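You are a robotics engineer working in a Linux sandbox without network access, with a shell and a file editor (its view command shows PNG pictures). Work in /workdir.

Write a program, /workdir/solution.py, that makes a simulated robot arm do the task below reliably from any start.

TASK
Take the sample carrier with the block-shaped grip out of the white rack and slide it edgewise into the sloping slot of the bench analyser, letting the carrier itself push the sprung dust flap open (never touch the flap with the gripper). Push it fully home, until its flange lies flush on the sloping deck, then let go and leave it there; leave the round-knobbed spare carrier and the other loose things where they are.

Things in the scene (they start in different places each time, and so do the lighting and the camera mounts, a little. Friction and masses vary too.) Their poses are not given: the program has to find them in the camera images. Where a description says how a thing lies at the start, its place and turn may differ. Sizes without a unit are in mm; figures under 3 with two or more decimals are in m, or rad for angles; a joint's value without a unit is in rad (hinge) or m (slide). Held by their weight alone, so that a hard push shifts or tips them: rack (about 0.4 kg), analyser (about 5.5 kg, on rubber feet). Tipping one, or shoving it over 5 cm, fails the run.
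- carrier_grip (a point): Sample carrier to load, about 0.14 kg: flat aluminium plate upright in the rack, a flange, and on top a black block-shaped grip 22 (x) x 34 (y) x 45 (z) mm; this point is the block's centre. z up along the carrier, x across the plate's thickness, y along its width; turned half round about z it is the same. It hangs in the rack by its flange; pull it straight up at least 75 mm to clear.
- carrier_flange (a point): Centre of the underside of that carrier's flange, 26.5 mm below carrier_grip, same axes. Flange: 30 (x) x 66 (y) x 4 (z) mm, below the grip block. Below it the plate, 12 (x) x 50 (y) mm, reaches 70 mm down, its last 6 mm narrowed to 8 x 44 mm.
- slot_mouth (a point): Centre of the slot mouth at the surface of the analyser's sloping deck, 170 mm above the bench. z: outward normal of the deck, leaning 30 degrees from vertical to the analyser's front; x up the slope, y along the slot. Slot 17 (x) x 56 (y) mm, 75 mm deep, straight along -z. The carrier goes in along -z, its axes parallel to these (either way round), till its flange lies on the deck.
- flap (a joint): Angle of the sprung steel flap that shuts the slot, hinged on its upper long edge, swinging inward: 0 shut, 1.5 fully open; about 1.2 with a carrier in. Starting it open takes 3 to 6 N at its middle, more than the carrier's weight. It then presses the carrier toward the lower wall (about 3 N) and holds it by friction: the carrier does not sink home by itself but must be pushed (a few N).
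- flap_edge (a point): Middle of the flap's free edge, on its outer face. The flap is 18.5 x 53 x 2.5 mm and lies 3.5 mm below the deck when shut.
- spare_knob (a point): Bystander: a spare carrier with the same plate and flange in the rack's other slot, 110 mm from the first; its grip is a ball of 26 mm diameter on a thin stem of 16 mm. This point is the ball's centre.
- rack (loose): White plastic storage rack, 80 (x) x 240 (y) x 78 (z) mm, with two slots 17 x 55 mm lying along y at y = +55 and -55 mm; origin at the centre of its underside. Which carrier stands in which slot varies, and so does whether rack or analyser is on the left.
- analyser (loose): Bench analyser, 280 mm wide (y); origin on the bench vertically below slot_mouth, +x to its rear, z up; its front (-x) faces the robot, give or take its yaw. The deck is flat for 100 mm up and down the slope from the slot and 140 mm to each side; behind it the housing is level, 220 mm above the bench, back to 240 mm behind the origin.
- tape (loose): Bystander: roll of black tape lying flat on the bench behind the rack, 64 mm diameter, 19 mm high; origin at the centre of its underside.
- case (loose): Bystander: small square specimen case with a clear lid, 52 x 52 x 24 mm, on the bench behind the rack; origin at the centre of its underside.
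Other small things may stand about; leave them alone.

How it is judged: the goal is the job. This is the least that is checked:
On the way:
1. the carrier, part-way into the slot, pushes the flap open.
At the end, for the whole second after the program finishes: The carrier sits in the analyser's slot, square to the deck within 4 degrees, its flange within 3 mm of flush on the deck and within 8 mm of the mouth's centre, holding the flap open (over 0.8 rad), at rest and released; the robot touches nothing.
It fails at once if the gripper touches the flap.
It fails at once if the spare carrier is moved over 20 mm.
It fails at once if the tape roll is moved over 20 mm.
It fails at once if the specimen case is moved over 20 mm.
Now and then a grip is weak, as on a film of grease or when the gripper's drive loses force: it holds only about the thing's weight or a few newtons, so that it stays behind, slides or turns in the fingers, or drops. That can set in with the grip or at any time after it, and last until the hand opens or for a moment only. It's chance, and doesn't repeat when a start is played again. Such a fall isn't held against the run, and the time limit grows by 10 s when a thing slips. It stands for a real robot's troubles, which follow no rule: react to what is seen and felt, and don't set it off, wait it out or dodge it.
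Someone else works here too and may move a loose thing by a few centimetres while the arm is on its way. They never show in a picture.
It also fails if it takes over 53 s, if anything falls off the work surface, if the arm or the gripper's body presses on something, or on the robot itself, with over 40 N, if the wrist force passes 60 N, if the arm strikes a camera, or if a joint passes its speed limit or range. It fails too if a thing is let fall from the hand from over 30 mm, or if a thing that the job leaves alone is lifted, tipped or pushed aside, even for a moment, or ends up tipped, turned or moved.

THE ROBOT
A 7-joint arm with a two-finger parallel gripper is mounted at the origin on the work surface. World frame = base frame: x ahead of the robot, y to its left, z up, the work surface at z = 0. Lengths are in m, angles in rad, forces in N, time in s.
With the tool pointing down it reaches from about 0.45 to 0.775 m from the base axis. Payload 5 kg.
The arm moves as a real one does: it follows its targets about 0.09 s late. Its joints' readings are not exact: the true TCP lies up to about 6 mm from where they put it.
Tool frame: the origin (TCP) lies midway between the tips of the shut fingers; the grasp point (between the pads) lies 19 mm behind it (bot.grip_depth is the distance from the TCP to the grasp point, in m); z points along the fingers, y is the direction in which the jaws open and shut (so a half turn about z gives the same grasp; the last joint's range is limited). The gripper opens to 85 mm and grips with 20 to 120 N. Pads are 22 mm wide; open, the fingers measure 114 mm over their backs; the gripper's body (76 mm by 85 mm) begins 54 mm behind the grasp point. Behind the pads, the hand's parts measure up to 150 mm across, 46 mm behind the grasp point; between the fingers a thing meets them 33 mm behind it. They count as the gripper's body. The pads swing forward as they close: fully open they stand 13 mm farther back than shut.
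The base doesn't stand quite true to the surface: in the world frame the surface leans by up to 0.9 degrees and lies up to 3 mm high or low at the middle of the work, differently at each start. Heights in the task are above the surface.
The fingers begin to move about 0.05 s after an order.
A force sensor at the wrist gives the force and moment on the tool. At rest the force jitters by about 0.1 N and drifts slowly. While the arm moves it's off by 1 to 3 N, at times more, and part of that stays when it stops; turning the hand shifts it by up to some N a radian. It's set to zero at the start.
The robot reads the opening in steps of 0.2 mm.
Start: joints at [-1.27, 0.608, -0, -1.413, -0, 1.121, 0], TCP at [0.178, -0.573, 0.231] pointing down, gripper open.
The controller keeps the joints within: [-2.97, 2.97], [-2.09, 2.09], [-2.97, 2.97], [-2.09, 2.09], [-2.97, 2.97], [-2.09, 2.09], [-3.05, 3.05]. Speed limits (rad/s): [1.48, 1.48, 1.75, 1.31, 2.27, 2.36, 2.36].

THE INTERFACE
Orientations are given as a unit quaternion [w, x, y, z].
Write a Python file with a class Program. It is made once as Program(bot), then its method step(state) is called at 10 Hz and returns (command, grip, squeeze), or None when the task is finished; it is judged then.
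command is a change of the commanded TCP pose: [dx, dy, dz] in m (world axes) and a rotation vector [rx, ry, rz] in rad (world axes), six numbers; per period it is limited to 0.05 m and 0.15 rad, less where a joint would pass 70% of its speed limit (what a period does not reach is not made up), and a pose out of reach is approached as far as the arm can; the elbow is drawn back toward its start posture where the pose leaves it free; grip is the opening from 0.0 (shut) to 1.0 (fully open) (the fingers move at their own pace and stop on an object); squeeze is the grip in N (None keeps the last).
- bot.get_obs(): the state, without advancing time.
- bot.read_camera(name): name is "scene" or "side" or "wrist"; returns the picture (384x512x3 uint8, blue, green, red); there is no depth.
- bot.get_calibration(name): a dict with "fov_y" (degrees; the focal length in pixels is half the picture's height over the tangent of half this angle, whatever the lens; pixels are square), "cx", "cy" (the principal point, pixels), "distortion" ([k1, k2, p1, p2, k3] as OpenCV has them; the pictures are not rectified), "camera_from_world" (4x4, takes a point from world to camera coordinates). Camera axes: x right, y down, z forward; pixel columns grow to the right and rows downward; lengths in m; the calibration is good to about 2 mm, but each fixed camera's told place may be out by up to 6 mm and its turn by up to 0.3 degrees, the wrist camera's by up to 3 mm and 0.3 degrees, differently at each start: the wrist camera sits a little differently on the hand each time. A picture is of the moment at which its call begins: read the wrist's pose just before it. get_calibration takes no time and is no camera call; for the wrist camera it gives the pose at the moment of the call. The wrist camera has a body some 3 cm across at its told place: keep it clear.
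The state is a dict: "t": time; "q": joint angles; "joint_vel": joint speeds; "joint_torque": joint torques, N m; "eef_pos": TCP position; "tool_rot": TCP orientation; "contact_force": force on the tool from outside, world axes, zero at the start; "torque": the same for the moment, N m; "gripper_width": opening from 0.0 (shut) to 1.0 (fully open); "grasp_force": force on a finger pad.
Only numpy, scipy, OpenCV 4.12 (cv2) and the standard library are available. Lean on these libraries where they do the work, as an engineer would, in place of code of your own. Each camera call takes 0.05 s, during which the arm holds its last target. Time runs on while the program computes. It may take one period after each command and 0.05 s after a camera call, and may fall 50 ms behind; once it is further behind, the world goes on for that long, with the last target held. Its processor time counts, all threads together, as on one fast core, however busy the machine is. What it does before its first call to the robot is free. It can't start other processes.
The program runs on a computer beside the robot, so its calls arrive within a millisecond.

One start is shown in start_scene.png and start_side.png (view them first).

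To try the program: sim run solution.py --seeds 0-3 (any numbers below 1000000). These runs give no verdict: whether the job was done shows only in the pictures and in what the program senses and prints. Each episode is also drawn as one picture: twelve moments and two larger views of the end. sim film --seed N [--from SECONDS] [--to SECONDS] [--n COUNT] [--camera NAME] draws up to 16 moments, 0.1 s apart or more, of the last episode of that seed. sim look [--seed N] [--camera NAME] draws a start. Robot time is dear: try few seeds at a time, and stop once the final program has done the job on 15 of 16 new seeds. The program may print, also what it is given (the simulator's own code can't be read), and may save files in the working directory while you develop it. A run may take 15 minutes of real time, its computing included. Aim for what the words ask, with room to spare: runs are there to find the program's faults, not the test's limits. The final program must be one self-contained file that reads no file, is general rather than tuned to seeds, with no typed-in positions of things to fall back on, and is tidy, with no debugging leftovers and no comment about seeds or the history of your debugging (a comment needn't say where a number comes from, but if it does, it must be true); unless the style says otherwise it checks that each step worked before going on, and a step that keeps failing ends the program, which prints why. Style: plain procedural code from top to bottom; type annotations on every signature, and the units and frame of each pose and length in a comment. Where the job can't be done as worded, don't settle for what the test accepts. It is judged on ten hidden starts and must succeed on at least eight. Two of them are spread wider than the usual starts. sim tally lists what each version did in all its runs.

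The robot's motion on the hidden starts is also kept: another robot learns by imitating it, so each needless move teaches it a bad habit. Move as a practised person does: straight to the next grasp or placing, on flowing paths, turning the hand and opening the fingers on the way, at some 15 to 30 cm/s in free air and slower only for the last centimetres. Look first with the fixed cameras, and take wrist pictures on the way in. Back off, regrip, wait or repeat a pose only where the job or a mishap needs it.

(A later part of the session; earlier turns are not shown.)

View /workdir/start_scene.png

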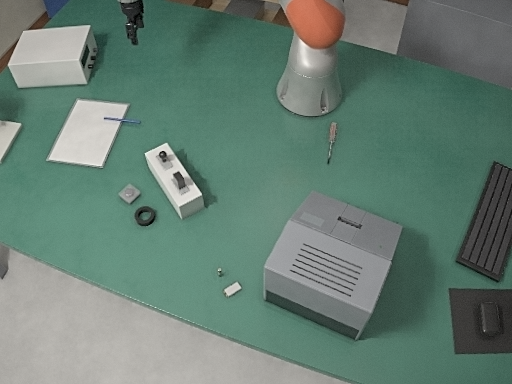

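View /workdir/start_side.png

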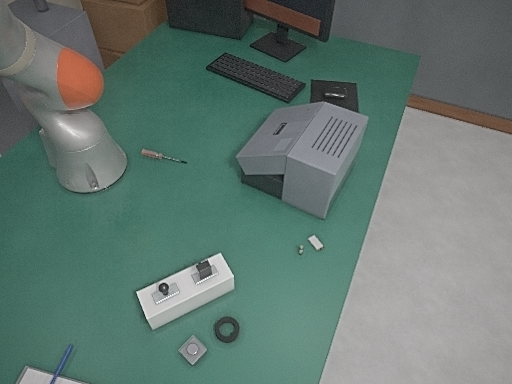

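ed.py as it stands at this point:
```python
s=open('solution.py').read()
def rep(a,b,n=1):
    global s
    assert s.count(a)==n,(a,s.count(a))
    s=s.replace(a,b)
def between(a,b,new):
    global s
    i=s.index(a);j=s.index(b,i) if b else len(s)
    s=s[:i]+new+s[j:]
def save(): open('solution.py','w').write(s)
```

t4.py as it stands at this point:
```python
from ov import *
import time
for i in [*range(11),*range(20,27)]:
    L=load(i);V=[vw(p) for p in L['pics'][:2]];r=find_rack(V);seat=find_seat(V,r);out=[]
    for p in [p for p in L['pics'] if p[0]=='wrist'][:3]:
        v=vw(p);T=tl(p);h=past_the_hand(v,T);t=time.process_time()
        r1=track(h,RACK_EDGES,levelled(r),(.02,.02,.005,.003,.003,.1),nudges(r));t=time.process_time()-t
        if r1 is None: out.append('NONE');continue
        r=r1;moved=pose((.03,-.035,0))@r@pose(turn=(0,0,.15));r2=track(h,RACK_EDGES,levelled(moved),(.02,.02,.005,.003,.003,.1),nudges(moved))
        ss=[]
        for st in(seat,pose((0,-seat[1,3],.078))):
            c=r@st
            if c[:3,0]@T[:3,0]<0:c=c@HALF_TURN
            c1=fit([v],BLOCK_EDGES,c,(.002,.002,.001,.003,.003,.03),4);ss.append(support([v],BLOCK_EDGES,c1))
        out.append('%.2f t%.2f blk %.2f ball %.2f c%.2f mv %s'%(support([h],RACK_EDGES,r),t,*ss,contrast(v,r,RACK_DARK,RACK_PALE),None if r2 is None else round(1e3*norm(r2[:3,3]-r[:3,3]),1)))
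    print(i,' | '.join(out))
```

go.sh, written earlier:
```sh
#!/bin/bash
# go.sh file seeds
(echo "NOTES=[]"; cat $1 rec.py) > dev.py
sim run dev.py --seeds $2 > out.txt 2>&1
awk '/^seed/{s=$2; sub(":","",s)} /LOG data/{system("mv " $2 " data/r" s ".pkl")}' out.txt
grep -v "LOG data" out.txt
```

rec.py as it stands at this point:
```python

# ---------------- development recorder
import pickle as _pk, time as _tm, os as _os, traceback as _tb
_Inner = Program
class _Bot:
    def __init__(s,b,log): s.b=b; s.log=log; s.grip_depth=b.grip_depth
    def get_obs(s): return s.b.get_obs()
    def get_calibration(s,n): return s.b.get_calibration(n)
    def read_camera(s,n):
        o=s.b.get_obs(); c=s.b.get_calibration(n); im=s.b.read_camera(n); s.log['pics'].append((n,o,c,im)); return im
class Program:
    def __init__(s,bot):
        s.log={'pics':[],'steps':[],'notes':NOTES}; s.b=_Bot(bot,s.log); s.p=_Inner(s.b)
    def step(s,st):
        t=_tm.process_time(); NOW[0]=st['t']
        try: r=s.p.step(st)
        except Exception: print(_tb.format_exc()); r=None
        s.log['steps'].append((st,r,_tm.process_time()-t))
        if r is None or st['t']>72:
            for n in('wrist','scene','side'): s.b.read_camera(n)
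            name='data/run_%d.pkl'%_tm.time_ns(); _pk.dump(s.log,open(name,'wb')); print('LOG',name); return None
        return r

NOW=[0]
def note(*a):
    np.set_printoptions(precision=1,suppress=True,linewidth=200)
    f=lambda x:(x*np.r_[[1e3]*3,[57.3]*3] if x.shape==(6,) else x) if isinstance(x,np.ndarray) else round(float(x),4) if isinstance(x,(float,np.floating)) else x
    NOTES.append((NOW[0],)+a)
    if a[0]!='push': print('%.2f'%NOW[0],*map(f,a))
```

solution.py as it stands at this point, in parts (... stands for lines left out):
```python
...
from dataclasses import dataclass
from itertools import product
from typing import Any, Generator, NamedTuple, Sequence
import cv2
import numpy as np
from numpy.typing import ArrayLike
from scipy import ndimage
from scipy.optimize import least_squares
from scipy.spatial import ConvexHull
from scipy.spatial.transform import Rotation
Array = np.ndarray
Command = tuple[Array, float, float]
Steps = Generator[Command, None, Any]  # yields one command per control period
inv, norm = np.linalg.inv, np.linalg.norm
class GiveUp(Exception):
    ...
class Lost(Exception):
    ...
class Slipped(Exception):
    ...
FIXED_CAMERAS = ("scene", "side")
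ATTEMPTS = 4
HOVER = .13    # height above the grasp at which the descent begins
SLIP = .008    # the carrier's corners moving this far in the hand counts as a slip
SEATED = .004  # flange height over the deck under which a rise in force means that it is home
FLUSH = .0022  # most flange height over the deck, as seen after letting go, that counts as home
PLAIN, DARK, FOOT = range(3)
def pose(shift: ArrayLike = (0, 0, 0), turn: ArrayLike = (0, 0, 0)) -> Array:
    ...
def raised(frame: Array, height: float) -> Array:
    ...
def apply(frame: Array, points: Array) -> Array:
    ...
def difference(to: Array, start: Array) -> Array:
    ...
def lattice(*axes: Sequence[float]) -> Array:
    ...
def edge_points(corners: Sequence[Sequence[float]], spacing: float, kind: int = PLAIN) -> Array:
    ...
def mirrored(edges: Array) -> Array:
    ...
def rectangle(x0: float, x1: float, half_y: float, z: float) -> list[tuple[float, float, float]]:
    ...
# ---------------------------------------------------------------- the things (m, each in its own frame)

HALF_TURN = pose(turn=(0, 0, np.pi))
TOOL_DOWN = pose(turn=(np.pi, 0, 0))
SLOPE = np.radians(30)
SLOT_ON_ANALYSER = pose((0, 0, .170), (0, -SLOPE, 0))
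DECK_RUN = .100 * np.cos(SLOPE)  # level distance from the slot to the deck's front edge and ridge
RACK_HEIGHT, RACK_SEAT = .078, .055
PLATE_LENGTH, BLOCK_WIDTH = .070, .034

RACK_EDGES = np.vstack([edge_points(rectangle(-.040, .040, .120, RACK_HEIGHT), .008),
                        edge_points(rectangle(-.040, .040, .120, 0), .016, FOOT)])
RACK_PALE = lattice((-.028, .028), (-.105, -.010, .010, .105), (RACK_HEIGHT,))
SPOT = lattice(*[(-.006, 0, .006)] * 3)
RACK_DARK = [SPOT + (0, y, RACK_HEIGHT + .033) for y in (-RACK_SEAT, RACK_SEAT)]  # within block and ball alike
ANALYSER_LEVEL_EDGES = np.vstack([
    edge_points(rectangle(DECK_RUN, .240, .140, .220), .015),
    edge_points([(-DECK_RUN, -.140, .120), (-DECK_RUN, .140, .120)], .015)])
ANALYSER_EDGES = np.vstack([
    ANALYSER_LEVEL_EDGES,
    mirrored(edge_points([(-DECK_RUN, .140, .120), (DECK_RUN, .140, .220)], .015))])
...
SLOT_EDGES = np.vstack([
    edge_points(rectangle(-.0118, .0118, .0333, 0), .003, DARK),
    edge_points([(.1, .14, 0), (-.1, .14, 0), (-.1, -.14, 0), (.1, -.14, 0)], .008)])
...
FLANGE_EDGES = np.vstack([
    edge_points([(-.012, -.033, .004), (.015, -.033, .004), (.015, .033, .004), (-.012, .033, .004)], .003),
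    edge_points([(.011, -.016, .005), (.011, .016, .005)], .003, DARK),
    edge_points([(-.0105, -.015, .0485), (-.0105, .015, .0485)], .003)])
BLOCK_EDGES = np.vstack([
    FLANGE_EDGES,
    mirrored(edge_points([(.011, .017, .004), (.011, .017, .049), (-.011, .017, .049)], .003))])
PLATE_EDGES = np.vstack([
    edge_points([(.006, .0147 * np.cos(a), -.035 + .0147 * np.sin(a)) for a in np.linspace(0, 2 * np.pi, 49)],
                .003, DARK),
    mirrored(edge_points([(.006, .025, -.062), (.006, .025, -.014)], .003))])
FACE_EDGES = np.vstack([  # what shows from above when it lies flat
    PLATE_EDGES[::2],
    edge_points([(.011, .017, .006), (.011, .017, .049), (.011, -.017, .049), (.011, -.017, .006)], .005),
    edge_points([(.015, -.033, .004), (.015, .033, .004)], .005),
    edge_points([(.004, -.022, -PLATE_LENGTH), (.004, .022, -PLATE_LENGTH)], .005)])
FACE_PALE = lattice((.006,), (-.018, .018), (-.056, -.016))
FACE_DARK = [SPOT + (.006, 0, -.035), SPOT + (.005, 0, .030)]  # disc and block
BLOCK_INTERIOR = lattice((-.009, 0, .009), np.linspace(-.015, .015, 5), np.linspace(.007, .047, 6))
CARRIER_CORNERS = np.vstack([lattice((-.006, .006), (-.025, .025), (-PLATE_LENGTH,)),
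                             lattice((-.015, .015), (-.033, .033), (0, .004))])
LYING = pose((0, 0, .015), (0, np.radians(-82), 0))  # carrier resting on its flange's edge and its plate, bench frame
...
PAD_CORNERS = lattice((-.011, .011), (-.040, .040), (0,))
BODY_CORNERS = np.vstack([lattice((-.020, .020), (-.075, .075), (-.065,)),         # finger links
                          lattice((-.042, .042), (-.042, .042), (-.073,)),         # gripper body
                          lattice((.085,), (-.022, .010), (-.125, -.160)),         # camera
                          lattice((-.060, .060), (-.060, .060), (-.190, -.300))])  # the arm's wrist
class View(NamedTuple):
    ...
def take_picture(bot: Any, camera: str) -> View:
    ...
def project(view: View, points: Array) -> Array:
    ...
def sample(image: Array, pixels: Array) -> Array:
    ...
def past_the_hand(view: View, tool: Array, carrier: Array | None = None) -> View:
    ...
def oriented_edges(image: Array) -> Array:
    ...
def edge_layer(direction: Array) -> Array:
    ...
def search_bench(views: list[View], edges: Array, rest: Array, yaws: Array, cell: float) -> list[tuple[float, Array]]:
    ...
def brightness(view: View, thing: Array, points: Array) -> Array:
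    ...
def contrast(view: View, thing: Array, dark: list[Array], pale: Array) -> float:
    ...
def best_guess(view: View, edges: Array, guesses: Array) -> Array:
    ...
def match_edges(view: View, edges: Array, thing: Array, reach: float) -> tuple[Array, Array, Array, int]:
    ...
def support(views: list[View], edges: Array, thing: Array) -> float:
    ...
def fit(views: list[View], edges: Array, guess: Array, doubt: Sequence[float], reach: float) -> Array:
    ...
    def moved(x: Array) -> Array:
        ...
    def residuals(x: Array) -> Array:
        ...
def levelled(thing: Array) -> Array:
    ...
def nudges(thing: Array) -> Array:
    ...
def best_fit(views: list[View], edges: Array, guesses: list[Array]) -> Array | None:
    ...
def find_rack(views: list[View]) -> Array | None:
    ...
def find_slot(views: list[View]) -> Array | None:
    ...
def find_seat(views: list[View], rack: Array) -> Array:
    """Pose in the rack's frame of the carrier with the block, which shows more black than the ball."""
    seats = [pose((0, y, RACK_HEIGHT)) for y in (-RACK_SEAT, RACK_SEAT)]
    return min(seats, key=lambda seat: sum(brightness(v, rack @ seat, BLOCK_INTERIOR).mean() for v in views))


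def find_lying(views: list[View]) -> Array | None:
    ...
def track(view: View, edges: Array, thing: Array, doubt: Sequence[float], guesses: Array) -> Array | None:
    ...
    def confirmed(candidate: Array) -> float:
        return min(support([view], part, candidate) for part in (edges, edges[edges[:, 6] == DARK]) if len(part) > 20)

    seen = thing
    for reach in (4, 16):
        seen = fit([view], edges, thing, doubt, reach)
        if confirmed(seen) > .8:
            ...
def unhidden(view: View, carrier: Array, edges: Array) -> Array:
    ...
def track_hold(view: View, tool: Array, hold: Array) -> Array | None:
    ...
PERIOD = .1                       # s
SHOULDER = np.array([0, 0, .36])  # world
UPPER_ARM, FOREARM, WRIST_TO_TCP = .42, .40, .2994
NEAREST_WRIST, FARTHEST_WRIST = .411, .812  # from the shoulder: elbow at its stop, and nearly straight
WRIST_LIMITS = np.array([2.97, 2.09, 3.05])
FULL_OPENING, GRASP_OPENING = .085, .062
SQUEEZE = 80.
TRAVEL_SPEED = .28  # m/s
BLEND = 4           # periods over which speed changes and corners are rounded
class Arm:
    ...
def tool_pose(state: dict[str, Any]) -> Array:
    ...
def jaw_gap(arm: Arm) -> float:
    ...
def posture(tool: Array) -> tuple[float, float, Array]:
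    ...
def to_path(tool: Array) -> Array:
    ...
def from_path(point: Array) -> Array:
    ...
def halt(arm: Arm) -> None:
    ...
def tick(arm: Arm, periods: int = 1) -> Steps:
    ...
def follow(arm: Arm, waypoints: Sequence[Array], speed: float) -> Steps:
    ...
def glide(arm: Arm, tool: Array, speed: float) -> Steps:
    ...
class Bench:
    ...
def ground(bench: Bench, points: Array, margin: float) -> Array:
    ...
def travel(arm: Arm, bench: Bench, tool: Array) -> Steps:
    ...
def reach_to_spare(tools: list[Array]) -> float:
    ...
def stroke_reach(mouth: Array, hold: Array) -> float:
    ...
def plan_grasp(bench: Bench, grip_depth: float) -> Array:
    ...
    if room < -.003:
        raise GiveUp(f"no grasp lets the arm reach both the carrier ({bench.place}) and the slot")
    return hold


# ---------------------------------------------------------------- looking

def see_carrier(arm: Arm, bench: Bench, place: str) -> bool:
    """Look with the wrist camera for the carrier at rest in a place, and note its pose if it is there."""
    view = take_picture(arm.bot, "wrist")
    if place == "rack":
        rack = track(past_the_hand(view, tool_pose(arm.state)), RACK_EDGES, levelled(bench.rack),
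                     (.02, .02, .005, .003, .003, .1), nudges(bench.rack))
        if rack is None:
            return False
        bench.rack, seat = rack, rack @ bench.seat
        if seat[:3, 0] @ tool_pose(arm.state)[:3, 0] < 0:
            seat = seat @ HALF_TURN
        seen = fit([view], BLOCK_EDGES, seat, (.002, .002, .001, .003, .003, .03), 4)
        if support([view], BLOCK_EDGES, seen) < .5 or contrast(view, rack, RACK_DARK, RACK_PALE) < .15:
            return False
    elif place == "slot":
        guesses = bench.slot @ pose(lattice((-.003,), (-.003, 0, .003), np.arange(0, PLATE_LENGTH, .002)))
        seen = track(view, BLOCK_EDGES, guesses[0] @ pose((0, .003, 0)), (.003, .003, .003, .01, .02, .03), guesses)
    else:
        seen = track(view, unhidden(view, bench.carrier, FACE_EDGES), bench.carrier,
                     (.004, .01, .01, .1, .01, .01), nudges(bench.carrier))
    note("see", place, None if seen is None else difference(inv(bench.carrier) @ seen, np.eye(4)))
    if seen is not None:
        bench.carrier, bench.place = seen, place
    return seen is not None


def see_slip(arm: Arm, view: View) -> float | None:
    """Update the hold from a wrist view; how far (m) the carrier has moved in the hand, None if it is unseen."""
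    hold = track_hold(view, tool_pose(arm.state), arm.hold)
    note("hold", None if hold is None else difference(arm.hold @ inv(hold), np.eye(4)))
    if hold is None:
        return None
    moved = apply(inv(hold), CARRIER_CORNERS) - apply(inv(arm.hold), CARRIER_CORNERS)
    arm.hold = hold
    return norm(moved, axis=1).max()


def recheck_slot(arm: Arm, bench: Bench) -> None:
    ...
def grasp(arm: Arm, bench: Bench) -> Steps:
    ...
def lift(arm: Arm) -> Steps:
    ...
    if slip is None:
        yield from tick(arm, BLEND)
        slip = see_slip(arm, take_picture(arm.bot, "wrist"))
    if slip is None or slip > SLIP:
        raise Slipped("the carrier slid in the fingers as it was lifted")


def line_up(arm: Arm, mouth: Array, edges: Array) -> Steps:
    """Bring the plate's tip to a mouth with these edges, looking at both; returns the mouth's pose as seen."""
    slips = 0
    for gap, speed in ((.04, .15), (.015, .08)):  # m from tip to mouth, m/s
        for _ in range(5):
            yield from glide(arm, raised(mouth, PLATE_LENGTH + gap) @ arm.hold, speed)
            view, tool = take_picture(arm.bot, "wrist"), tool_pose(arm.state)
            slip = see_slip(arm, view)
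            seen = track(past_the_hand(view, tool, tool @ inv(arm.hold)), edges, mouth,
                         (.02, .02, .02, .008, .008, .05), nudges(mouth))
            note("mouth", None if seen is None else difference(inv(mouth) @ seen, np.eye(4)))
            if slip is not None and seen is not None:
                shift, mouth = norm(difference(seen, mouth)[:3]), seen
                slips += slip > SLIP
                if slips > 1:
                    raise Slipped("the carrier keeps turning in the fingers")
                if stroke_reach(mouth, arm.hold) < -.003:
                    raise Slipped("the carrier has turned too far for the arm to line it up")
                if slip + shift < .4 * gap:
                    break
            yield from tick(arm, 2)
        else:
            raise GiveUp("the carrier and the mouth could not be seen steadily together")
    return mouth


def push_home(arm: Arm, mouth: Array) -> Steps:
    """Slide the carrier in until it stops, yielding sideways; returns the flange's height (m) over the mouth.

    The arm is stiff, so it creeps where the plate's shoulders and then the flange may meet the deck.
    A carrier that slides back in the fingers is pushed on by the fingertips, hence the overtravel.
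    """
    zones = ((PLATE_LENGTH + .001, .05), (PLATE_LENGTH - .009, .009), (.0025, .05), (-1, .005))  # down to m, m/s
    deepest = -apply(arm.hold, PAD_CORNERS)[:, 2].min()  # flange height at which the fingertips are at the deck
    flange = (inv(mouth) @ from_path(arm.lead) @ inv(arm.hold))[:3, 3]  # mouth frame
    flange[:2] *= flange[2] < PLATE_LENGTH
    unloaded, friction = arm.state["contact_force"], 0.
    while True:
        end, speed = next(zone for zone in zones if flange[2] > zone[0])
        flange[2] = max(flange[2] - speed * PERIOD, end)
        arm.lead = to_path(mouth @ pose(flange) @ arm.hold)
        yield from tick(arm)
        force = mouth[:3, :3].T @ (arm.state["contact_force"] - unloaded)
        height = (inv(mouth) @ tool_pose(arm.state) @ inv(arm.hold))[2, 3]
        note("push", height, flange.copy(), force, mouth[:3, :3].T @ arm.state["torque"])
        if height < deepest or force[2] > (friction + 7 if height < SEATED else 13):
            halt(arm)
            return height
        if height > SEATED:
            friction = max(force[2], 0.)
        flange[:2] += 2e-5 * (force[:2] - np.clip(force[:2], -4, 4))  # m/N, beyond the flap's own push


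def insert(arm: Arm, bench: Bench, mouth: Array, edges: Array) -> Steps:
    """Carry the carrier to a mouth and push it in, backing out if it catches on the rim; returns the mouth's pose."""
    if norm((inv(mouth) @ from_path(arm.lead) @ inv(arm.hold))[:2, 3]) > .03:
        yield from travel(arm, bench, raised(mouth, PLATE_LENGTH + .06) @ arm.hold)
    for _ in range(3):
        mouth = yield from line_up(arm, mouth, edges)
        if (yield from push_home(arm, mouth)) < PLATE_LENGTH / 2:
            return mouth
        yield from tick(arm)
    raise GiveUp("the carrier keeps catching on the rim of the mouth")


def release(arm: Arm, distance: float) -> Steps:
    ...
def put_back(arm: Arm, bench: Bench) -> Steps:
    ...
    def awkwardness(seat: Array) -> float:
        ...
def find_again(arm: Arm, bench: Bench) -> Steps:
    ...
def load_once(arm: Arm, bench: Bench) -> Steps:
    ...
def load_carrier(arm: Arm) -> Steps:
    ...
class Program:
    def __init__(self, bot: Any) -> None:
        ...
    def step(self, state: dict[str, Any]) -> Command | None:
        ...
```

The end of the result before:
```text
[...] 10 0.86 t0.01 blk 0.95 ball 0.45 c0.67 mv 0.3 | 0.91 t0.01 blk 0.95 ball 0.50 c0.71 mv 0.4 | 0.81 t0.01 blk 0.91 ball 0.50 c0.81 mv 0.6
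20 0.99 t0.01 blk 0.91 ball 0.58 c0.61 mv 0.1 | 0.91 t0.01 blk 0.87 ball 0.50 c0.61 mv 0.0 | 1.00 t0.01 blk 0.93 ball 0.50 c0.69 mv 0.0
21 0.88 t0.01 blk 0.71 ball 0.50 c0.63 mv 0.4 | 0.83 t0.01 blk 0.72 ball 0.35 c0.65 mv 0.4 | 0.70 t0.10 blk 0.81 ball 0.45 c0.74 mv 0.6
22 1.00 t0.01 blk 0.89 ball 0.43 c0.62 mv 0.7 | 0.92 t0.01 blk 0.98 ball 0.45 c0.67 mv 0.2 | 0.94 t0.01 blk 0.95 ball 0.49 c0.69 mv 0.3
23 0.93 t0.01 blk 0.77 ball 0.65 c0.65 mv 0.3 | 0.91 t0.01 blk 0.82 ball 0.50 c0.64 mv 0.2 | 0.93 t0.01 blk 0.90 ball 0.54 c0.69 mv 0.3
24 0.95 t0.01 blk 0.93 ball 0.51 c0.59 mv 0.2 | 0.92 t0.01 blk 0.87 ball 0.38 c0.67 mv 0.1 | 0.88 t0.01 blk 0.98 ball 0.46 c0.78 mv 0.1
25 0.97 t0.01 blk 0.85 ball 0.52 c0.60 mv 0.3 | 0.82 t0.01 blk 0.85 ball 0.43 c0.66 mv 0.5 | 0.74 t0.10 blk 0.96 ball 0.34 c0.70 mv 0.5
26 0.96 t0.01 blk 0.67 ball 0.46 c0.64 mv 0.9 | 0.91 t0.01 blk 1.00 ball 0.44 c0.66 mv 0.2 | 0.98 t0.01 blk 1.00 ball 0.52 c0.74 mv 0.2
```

```bash
cd /workdir; python3 - <<'E'
from ed import *
rep("""RACK_EDGES = np.vstack([edge_points(rectangle(-.040, .040, .120, RACK_HEIGHT), .008),
""","""RACK_EDGES = np.vstack([edge_points(rectangle(-.040, .040, .120, RACK_HEIGHT), .008),
                        mirrored(edge_points([(-.036, .120, RACK_HEIGHT), (.036, .120, RACK_HEIGHT)], .006)),  # ends again
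""")
rep("if confirmed(seen) > .8:","if confirmed(seen) > .75:")
between("def see_carrier","def see_slip",'''def see_in_rack(view: View, tool: Array, bench: Bench) -> Array | None:
    """Pose of the carrier standing in the rack, +x toward the camera, or None; brings the rack up to date."""
    rack = track(past_the_hand(view, tool), RACK_EDGES, levelled(bench.rack),
                 (.02, .02, .005, .003, .003, .1), nudges(bench.rack))
    if rack is None or contrast(view, rack, RACK_DARK, RACK_PALE) < .15:
        return None
    facing = np.eye(4) if rack[:3, 0] @ tool[:3, 0] > 0 else HALF_TURN
    fits = [fit([view], BLOCK_EDGES, rack @ seat @ facing, (.002, .002, .001, .003, .003, .03), 4) for seat in SEATS]
    shares = [support([view], BLOCK_EDGES, carrier) for carrier in fits]
    best = np.argmax([share + .1 * (seat is bench.seat) for share, seat in zip(shares, SEATS)])
    if shares[best] < .55:
        return None
    bench.rack, bench.seat = rack, SEATS[best]
    return fits[best]


def see_carrier(arm: Arm, bench: Bench, place: str) -> bool:
    """Look with the wrist camera for the carrier at rest in a place, and note its pose if it is there."""
    view = take_picture(arm.bot, "wrist")
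    if place == "rack":
        seen = see_in_rack(view, tool_pose(arm.state), bench)
    elif place == "slot":
        home = bench.slot @ pose((-.0025, 0, 0))  # the flap presses it to the lower wall
        guesses = home @ pose(lattice((0,), (-.003, 0, .003), np.arange(0, PLATE_LENGTH, .002)))
        seen = track(view, BLOCK_EDGES, home, (.003, .003, .003, .01, .02, .03), guesses)
    else:
        seen = track(view, unhidden(view, bench.carrier, FACE_EDGES), bench.carrier,
                     (.004, .01, .01, .1, .01, .01), nudges(bench.carrier))
    note("see", place, None if seen is None else difference(inv(bench.carrier) @ seen, np.eye(4)))
    if seen is not None:
        bench.carrier, bench.place = seen, place
    return seen is not None


''')
rep("""    seats = [pose((0, y, RACK_HEIGHT)) for y in (-RACK_SEAT, RACK_SEAT)]
    return min(seats,""","    return min(SEATS,")
rep("RACK_HEIGHT, RACK_SEAT = .078, .055\n","RACK_HEIGHT = .078\nSEATS = [pose((0, y, RACK_HEIGHT)) for y in (-.055, .055)]  # where carriers hang, rack frame\n")
rep("[SPOT + (0, y, RACK_HEIGHT + .033) for y in (-RACK_SEAT, RACK_SEAT)]","[apply(seat, SPOT + (0, 0, .033)) for seat in SEATS]")
save()
s=open('rec.py').read()
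s=s.replace("        s.log['steps'].append(","        r=inject(s,st,r)\n        s.log['steps'].append(")
s+='''
_I={}
def inject(s,st,r):
    if r is None or FAULT is None: return r
    kind,delay,arg=FAULT
    if st['grasp_force']>40 and 't0' not in _I: _I['t0']=st['t']
    if 't0' not in _I or _I.get('done') or st['t']<_I['t0']+delay: return r
    if r[1]>0: _I['done']=1; return r
    if 't1' not in _I: _I['t1']=st['t']; _I['g']=33.6; print('%.2f INJECT'%st['t'],FAULT)
    if kind=='drop':
        if st['t']>_I['t1']+.25: _I['done']=1; return r
        return r[0],38/85,r[2]
    if kind=='weak':
        if st['t']>_I['t1']+arg[1]: _I['done']=1; return r
        if st['t']>_I['t1']: _I['g']+=np.clip(.012*(st['grasp_force']-arg[0]),-.03,.2)
        if len(arg)>2: print('   w %.2f %.2f %.1f'%(_I['g'],st['gripper_width']*85,st['grasp_force']))
        return r[0],_I['g']/85,20
'''
open('rec.py','w').write(s)
E
sed -i 's/echo "NOTES=\[\]"/echo "NOTES=[]; FAULT=${3:-None}"/' go.sh
OMP_NUM_THREADS=1 python3 t4.py | grep -cE "mv (None|[0-9][0-9]|[2-9])|NONE"; OMP_NUM_THREADS=1 python3 t2.py | awk 'NF>15{print}' | cut -c1-50 | sort -k4 -n | head -4
./go.sh solution.py 27,23 ; ./go.sh solution.py 6 "('weak',1.2,(2.5,99,1))"
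```

```text
1
103 0.32 [181. 130.  43.  76.] 0.52 [81. 57.] 0.65
27 0.32 [191. 147.  42.  66.] 0.75 [93. 58.] 0.63 
25 0.32 [204. 157.  40.  89.] 0.78 [102.  59.] 0.8
117 0.33 [194. 161.  52.  69.] 0.71 [72. 54.] 0.71
seed 27: ran (15.19 s, 0.29 s of it while the program computed)
  peaks (forces smoothed over 0.04 s; joint_speed as a share of its limit): {'wrist_N': 12.3, 'joint_speed': 0.3}; upsets: ['analyser was moved 32 mm at 2.1 s']
  printed:
    0.00 plan 0.038 26.0 -0.9889 rack
    4.54 see rack [-2.1 -9.6  7.1  0.1  0.1  0.2]
    4.89 see rack [ 0.5  0.2 -0.1  0.1 -0.1 -1.2]
    5.14 see rack [ 0.3  0.2 -0.   0.   0.1  0.3]
    5.89 recheck 0.0437
    6.74 hold [-0.2 -2.5 -0.1  0.1 -0.7  0.1]
    9.19 hold [-0.8  0.1 -0.3 -0.1 -0.4  0. ]
    9.19 mouth [-0.7 -8.6  4.4  0.5 -0.7 -0.5]
    9.44 hold [-0.1  0.  -0.1 -0.  -0.1  0.1]
    9.44 mouth [ 0.2  0.1 -0.3 -0.  -0.2 -0. ]
    13.69 see slot [ 305.1 -501.3   87.7    5.1  -29.6   18.1]
    13.69 final [-2.6 -0.2  0.8 -0.3  0.9  0.1]
    The carrier is home.
seed 23: ran (13.57 s, 0.32 s of it while the program computed)
  peaks (forces smoothed over 0.04 s; joint_speed as a share of its limit): {'wrist_N': 18.98, 'joint_speed': 0.38}; upsets: ['analyser was moved 27 mm at 7.2 s']
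  printed:
    0.00 plan 0.0379 26.0 0.5078 rack
    2.46 see rack [ 6.4 -4.6 12.4 -0.3 -0.1  0.1]
    2.81 see rack [ 0.1  0.7  0.2 -0.   0.2 -1. ]
    3.06 see rack [ 0.1  0.2 -0.2 -0.   0.1  0.2]
    3.81 recheck 0.8301
    4.61 hold [-0.  -1.4 -0.2 -0.2 -0.9  0. ]
    6.86 hold [-0.3  0.  -0.  -0.2 -0.2 -0.1]
    6.86 mouth [ 7.2 -5.6  2.  -0.7 -0.2 -0.1]
    7.21 hold [ 0.   0.  -0.  -0.1  0.  -0. ]
    7.21 mouth [15.3 20.9 -7.3 -0.3 -0.2 -0.1]
    7.82 hold [ 0.1  0.   0.1 -0.   0.  -0. ]
    7.82 mouth [-0.   0.3  0.2  0.1  0.1  0. ]
    12.07 see slot [ 78.1 476.9  87.8  -6.5 -29.6 -23.2]
    12.07 final [-3.3 -0.4  0.6  0.2  0.3  0.2]
    The carrier is home.
seed 23 drawn, picture: /workdir/pics/film_65_23.png
seed 27 drawn, picture: /workdir/pics/film_65_27.png
2 run
seed 6: ran (10.0 s, 0.65 s of it while the program computed)
  peaks (forces smoothed over 0.04 s; joint_speed as a share of its limit): {'wrist_N': 6.85, 'joint_speed': 0.37}
  printed:
    0.00 plan 0.038 26.0 0.3829 rack
    2.07 see rack [-3.6 -6.3  5.2 -0.1  0.1 -0.3]
    2.42 see rack [-0.2  0.3 -0.9  0.   0.1 -0.3]
    2.67 see rack [ 0.1  0.  -0.3  0.   0.  -0.1]
    3.42 recheck 0.9806
    4.22 hold [ 0.2 -1.7  0.3 -0.1  0.5 -0.1]
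    4.87 INJECT ('weak', 1.2, (2.5, 99, 1))
       w 33.60 32.85 79.3
       w 33.77 33.67 16.5
       w 33.81 33.87 5.8
       w 33.82 33.87 3.7
       w 33.83 33.87 3.1
       w 33.83 33.87 2.8
       w 33.83 33.87 2.6
       w 33.83 33.87 2.6
       w 33.84 33.87 2.5
       w 33.84 33.87 2.5
       w 33.84 33.87 2.5
       w 33.84 33.87 2.5
       w 33.84 33.87 2.5
       w 33.84 33.87 2.5
    6.27 hold [-0.4 -0.1 -0.   0.1 -0.4 -0. ]
    6.27 mouth [ 2.3 -5.2  6.2 -0.1  0.8 -0.1]
       w 33.83 33.87 2.5
       w 33.82 33.87 1.1
    6.52 hold [-10.9   0.1  -0.4   0.   16.4  -0.1]
    6.52 mouth [-0.  -0.2  0.2 -0.  -0.  -0.2]
       w 33.81 33.87 1.7
       w 33.78 33.87 0.0
       w 33.75 33.87 0.0
       w 33.72 33.67 0.0
       w 33.69 33.67 0.0
       w 33.66 33.67 0.0
    7.26 hold None
    7.26 mouth [-0.1  0.2  0.  -0.1 -0.1  0. ]
       w 33.63 33.67 0.0
       w 33.60 33.67 0.0
    7.58 hold None
    7.58 mouth [ 0.2  0.2 -0.1 -0.1 -0.2  0. ]
       w 33.57 33.67 0.0
       w 33.54 33.67 0.0
    7.92 hold None
    7.92 mouth [ 0.1  0.2 -0.1 -0.1 -0.2 -0. ]
       w 33.51 33.46 0.0
       w 33.48 33.46 0.0
    8.22 hold None
    8.22 mouth [-0.1  0.3 -0.1 -0.1 -0.1 -0. ]
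       w 33.45 33.46 0.0
       w 33.42 33.46 0.0
    Stopped: the carrier and the mouth could not be seen steadily together.
seed 6 drawn, picture: /workdir/pics/film_66_6.png
1 run
```

```bash
cd /workdir; python3 - <<'E'
from ed import *
between("def line_up","def push_home",'''def line_up(arm: Arm, mouth: Array, edges: Array) -> Steps:
    """Bring the plate's tip to a mouth with these edges, looking at both; returns the mouth's pose as seen."""
    stages = ((.04, .15, .016), (.015, .09, .006), (.002, .05, .003))  # tip's gap (m), m/s, largest correction (m)
    stage = slips = 0
    for _ in range(12):
        gap, speed, allowed = stages[stage]
        yield from glide(arm, raised(mouth, PLATE_LENGTH + gap) @ arm.hold, speed)
        view, tool = take_picture(arm.bot, "wrist"), tool_pose(arm.state)
        slip = see_slip(arm, view)
        seen = track(past_the_hand(view, tool, tool @ inv(arm.hold)), edges, mouth,
                     (.02, .02, .02, .008, .008, .05), nudges(mouth))
        note("mouth", None if seen is None else difference(inv(mouth) @ seen, np.eye(4)))
        correction = np.inf
        if seen is not None and slip is not None:
            correction, mouth = slip + norm(difference(seen, mouth)[:3]), seen
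        if slip is not None and slip > SLIP:
            slips += 1
            if slips > 1 or stroke_reach(mouth, arm.hold) < 0:
                raise Slipped("the carrier has turned in the fingers")
        if correction < allowed:
            stage += 1
            if stage == len(stages):
                return mouth
        else:
            stage = min(stage, 1) if slips == 0 else 0
            yield from glide(arm, raised(mouth, PLATE_LENGTH + stages[stage][0]) @ arm.hold, .1)
            yield from tick(arm, 2)
    raise GiveUp("the carrier and the mouth could not be seen steadily together")


''')
rep("""    for _ in range(3):
        mouth = yield from line_up(arm, mouth, edges)
""","""    for _ in range(3):
        mouth = yield from line_up(arm, mouth, edges)
        if stroke_reach(mouth, arm.hold) < -.003:
            raise Slipped("the mouth is out of reach with this hold")
""")
save()
s=open('rec.py').read()
s=s.replace("if st['t']>_I['t1']+arg[1]:","if st['t']>_I['t1']+arg[1] or st['grasp_force']<.2:")
open('rec.py','w').write(s)
E
./go.sh solution.py 1 "('weak',1.2,(2.2,99))";./go.sh solution.py 4 "('weak',-0.1,(1.0,99))"; ./go.sh solution.py 6 "('weak',3.1,(3,99))"
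```

```text
seed 1: stopped at 11.81 s: the force at the wrist passed 60 N (11.81 s, 0.33 s of it while the program computed)
  peaks (forces smoothed over 0.04 s; joint_speed as a share of its limit): {'wrist_N': 65.5, 'joint_speed': 0.42}
  printed:
    0.00 plan 0.038 26.0 -0.3733 rack
    4.17 see rack [-1.2 -1.6  7.9 -0.1  0.1 -0.3]
    4.53 see rack [-0.4  0.2 -1.  -0.1  0.1  0.2]
    4.78 see rack [ 0.1  0.1 -0.2 -0.   0.   0. ]
    5.53 recheck 0.733
    6.33 hold [-0.3  1.4 -0.5 -0.   0.2 -0.1]
    6.97 INJECT ('weak', 1.2, (2.2, 99))
    8.57 hold [-0.  -0.   0.2 -0.1 -0.  -0.1]
    8.57 mouth [-2.6  0.7  7.3  0.1 -0.1  0.3]
    8.88 hold [-6.6 -0.1 -0.6 -0.   8.4  0. ]
    8.88 mouth [ 0.5  0.4  0.1  0.1  0.3 -0.4]
    9.43 hold [ 0.  -0.   0.   0.   0.1  0. ]
    9.43 mouth [ 0.2  0.1 -0.3  0.2 -0.  -0. ]
    9.68 hold [-0.3 -0.1 -0.3  0.2 -0.2  0.1]
    9.68 mouth [ 0.2 -0.  -0.1  0.  -0.1  0. ]
    10.03 hold [-0.1 -0.1 -0.1  0.1 -0.1  0. ]
    10.03 mouth [ 0.2  0.   0.   0.  -0.  -0. ]
seed 1 drawn, picture: /workdir/pics/film_67_1.png
1 run
seed 4: ran (16.39 s, 0.34 s of it while the program computed)
  peaks (forces smoothed over 0.04 s; joint_speed as a share of its limit): {'wrist_N': 17.73, 'joint_speed': 0.35}
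  printed:
    0.00 plan 0.038 26.0 0.2687 rack
    1.85 see rack [ 2.7  0.2  2.9 -0.   0.2 -0.2]
    2.20 see rack [-0.2 -0.  -0.1 -0.   0.  -0.3]
    2.55 see rack [ 0.5 -0.1  0.1 -0.1  0.   0. ]
    3.30 recheck 0.8932
    3.50 INJECT ('weak', -0.1, (1.0, 99))
    4.10 hold None
    Looking for the carrier: the carrier left the fingers.
    5.14 see rack [-0.3 -0.9  0.5  0.1 -0.  -0.8]
    5.14 plan 0.0376 26.0 0.2459 rack
    5.39 see rack [-0.   0.   0.  -0.   0.  -0.2]
    5.74 see rack [-0.  -0.1 -0.4 -0.1  0.1  0.1]
    6.49 recheck 0.8786
    7.29 hold [ 0.3 -0.9 -0.   0.2  0.2  0. ]
    10.14 hold [-2.4  0.  -1.6  0.   2.3  0. ]
    10.14 mouth [ 8.6 -1.2 -2.8 -0.7  0.7 -0.2]
    10.49 hold [-0.  -0.  -0.  -0.   0.   0.1]
    10.49 mouth [ 0.3  0.  -0.1 -0.2  0.2 -0.1]
    10.84 hold [-0. -0.  0.  0.  0.  0.]
    10.84 mouth [ 0.3 -0.1  0.3  0.1  0.3  0.1]
    14.89 see slot [-87.8 644.9  90.    1.1 -30.    5.4]
    14.89 final [-2.1 -0.2  0.7  0.2 -1.   0.1]
    The carrier is home.
seed 4 drawn, picture: /workdir/pics/film_68_4.png
1 run
seed 6: stopped at 8.54 s: the force at the wrist passed 60 N (8.54 s, 0.27 s of it while the program computed)
  peaks (forces smoothed over 0.04 s; joint_speed as a share of its limit): {'wrist_N': 64.46, 'joint_speed': 0.37}
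  printed:
    0.00 plan 0.038 26.0 0.3829 rack
    2.07 see rack [-3.6 -6.3  5.2 -0.1  0.1 -0.3]
    2.42 see rack [-0.2  0.3 -0.9  0.   0.1 -0.3]
    2.67 see rack [ 0.1  0.  -0.3  0.   0.  -0.1]
    3.42 recheck 0.9806
    4.22 hold [ 0.2 -1.7  0.3 -0.1  0.5 -0.1]
    6.27 hold [-0.3 -0.1 -0.1  0.  -0.2 -0. ]
    6.27 mouth [ 2.3 -5.2  6.2 -0.1  0.8 -0.1]
    6.52 hold [-0.1 -0.  -0.   0.  -0.1 -0. ]
    6.52 mouth [ 0.2 -0.3  0.2 -0.   0.  -0.1]
    6.77 hold [-0.1 -0.  -0.2  0.  -0.1 -0. ]
    6.77 mouth [-0.1  0.2 -0.  -0.  -0.2 -0. ]
    6.77 INJECT ('weak', 3.1, (3, 99))
seed 6 drawn, picture: /workdir/pics/film_69_6.png
1 run
```

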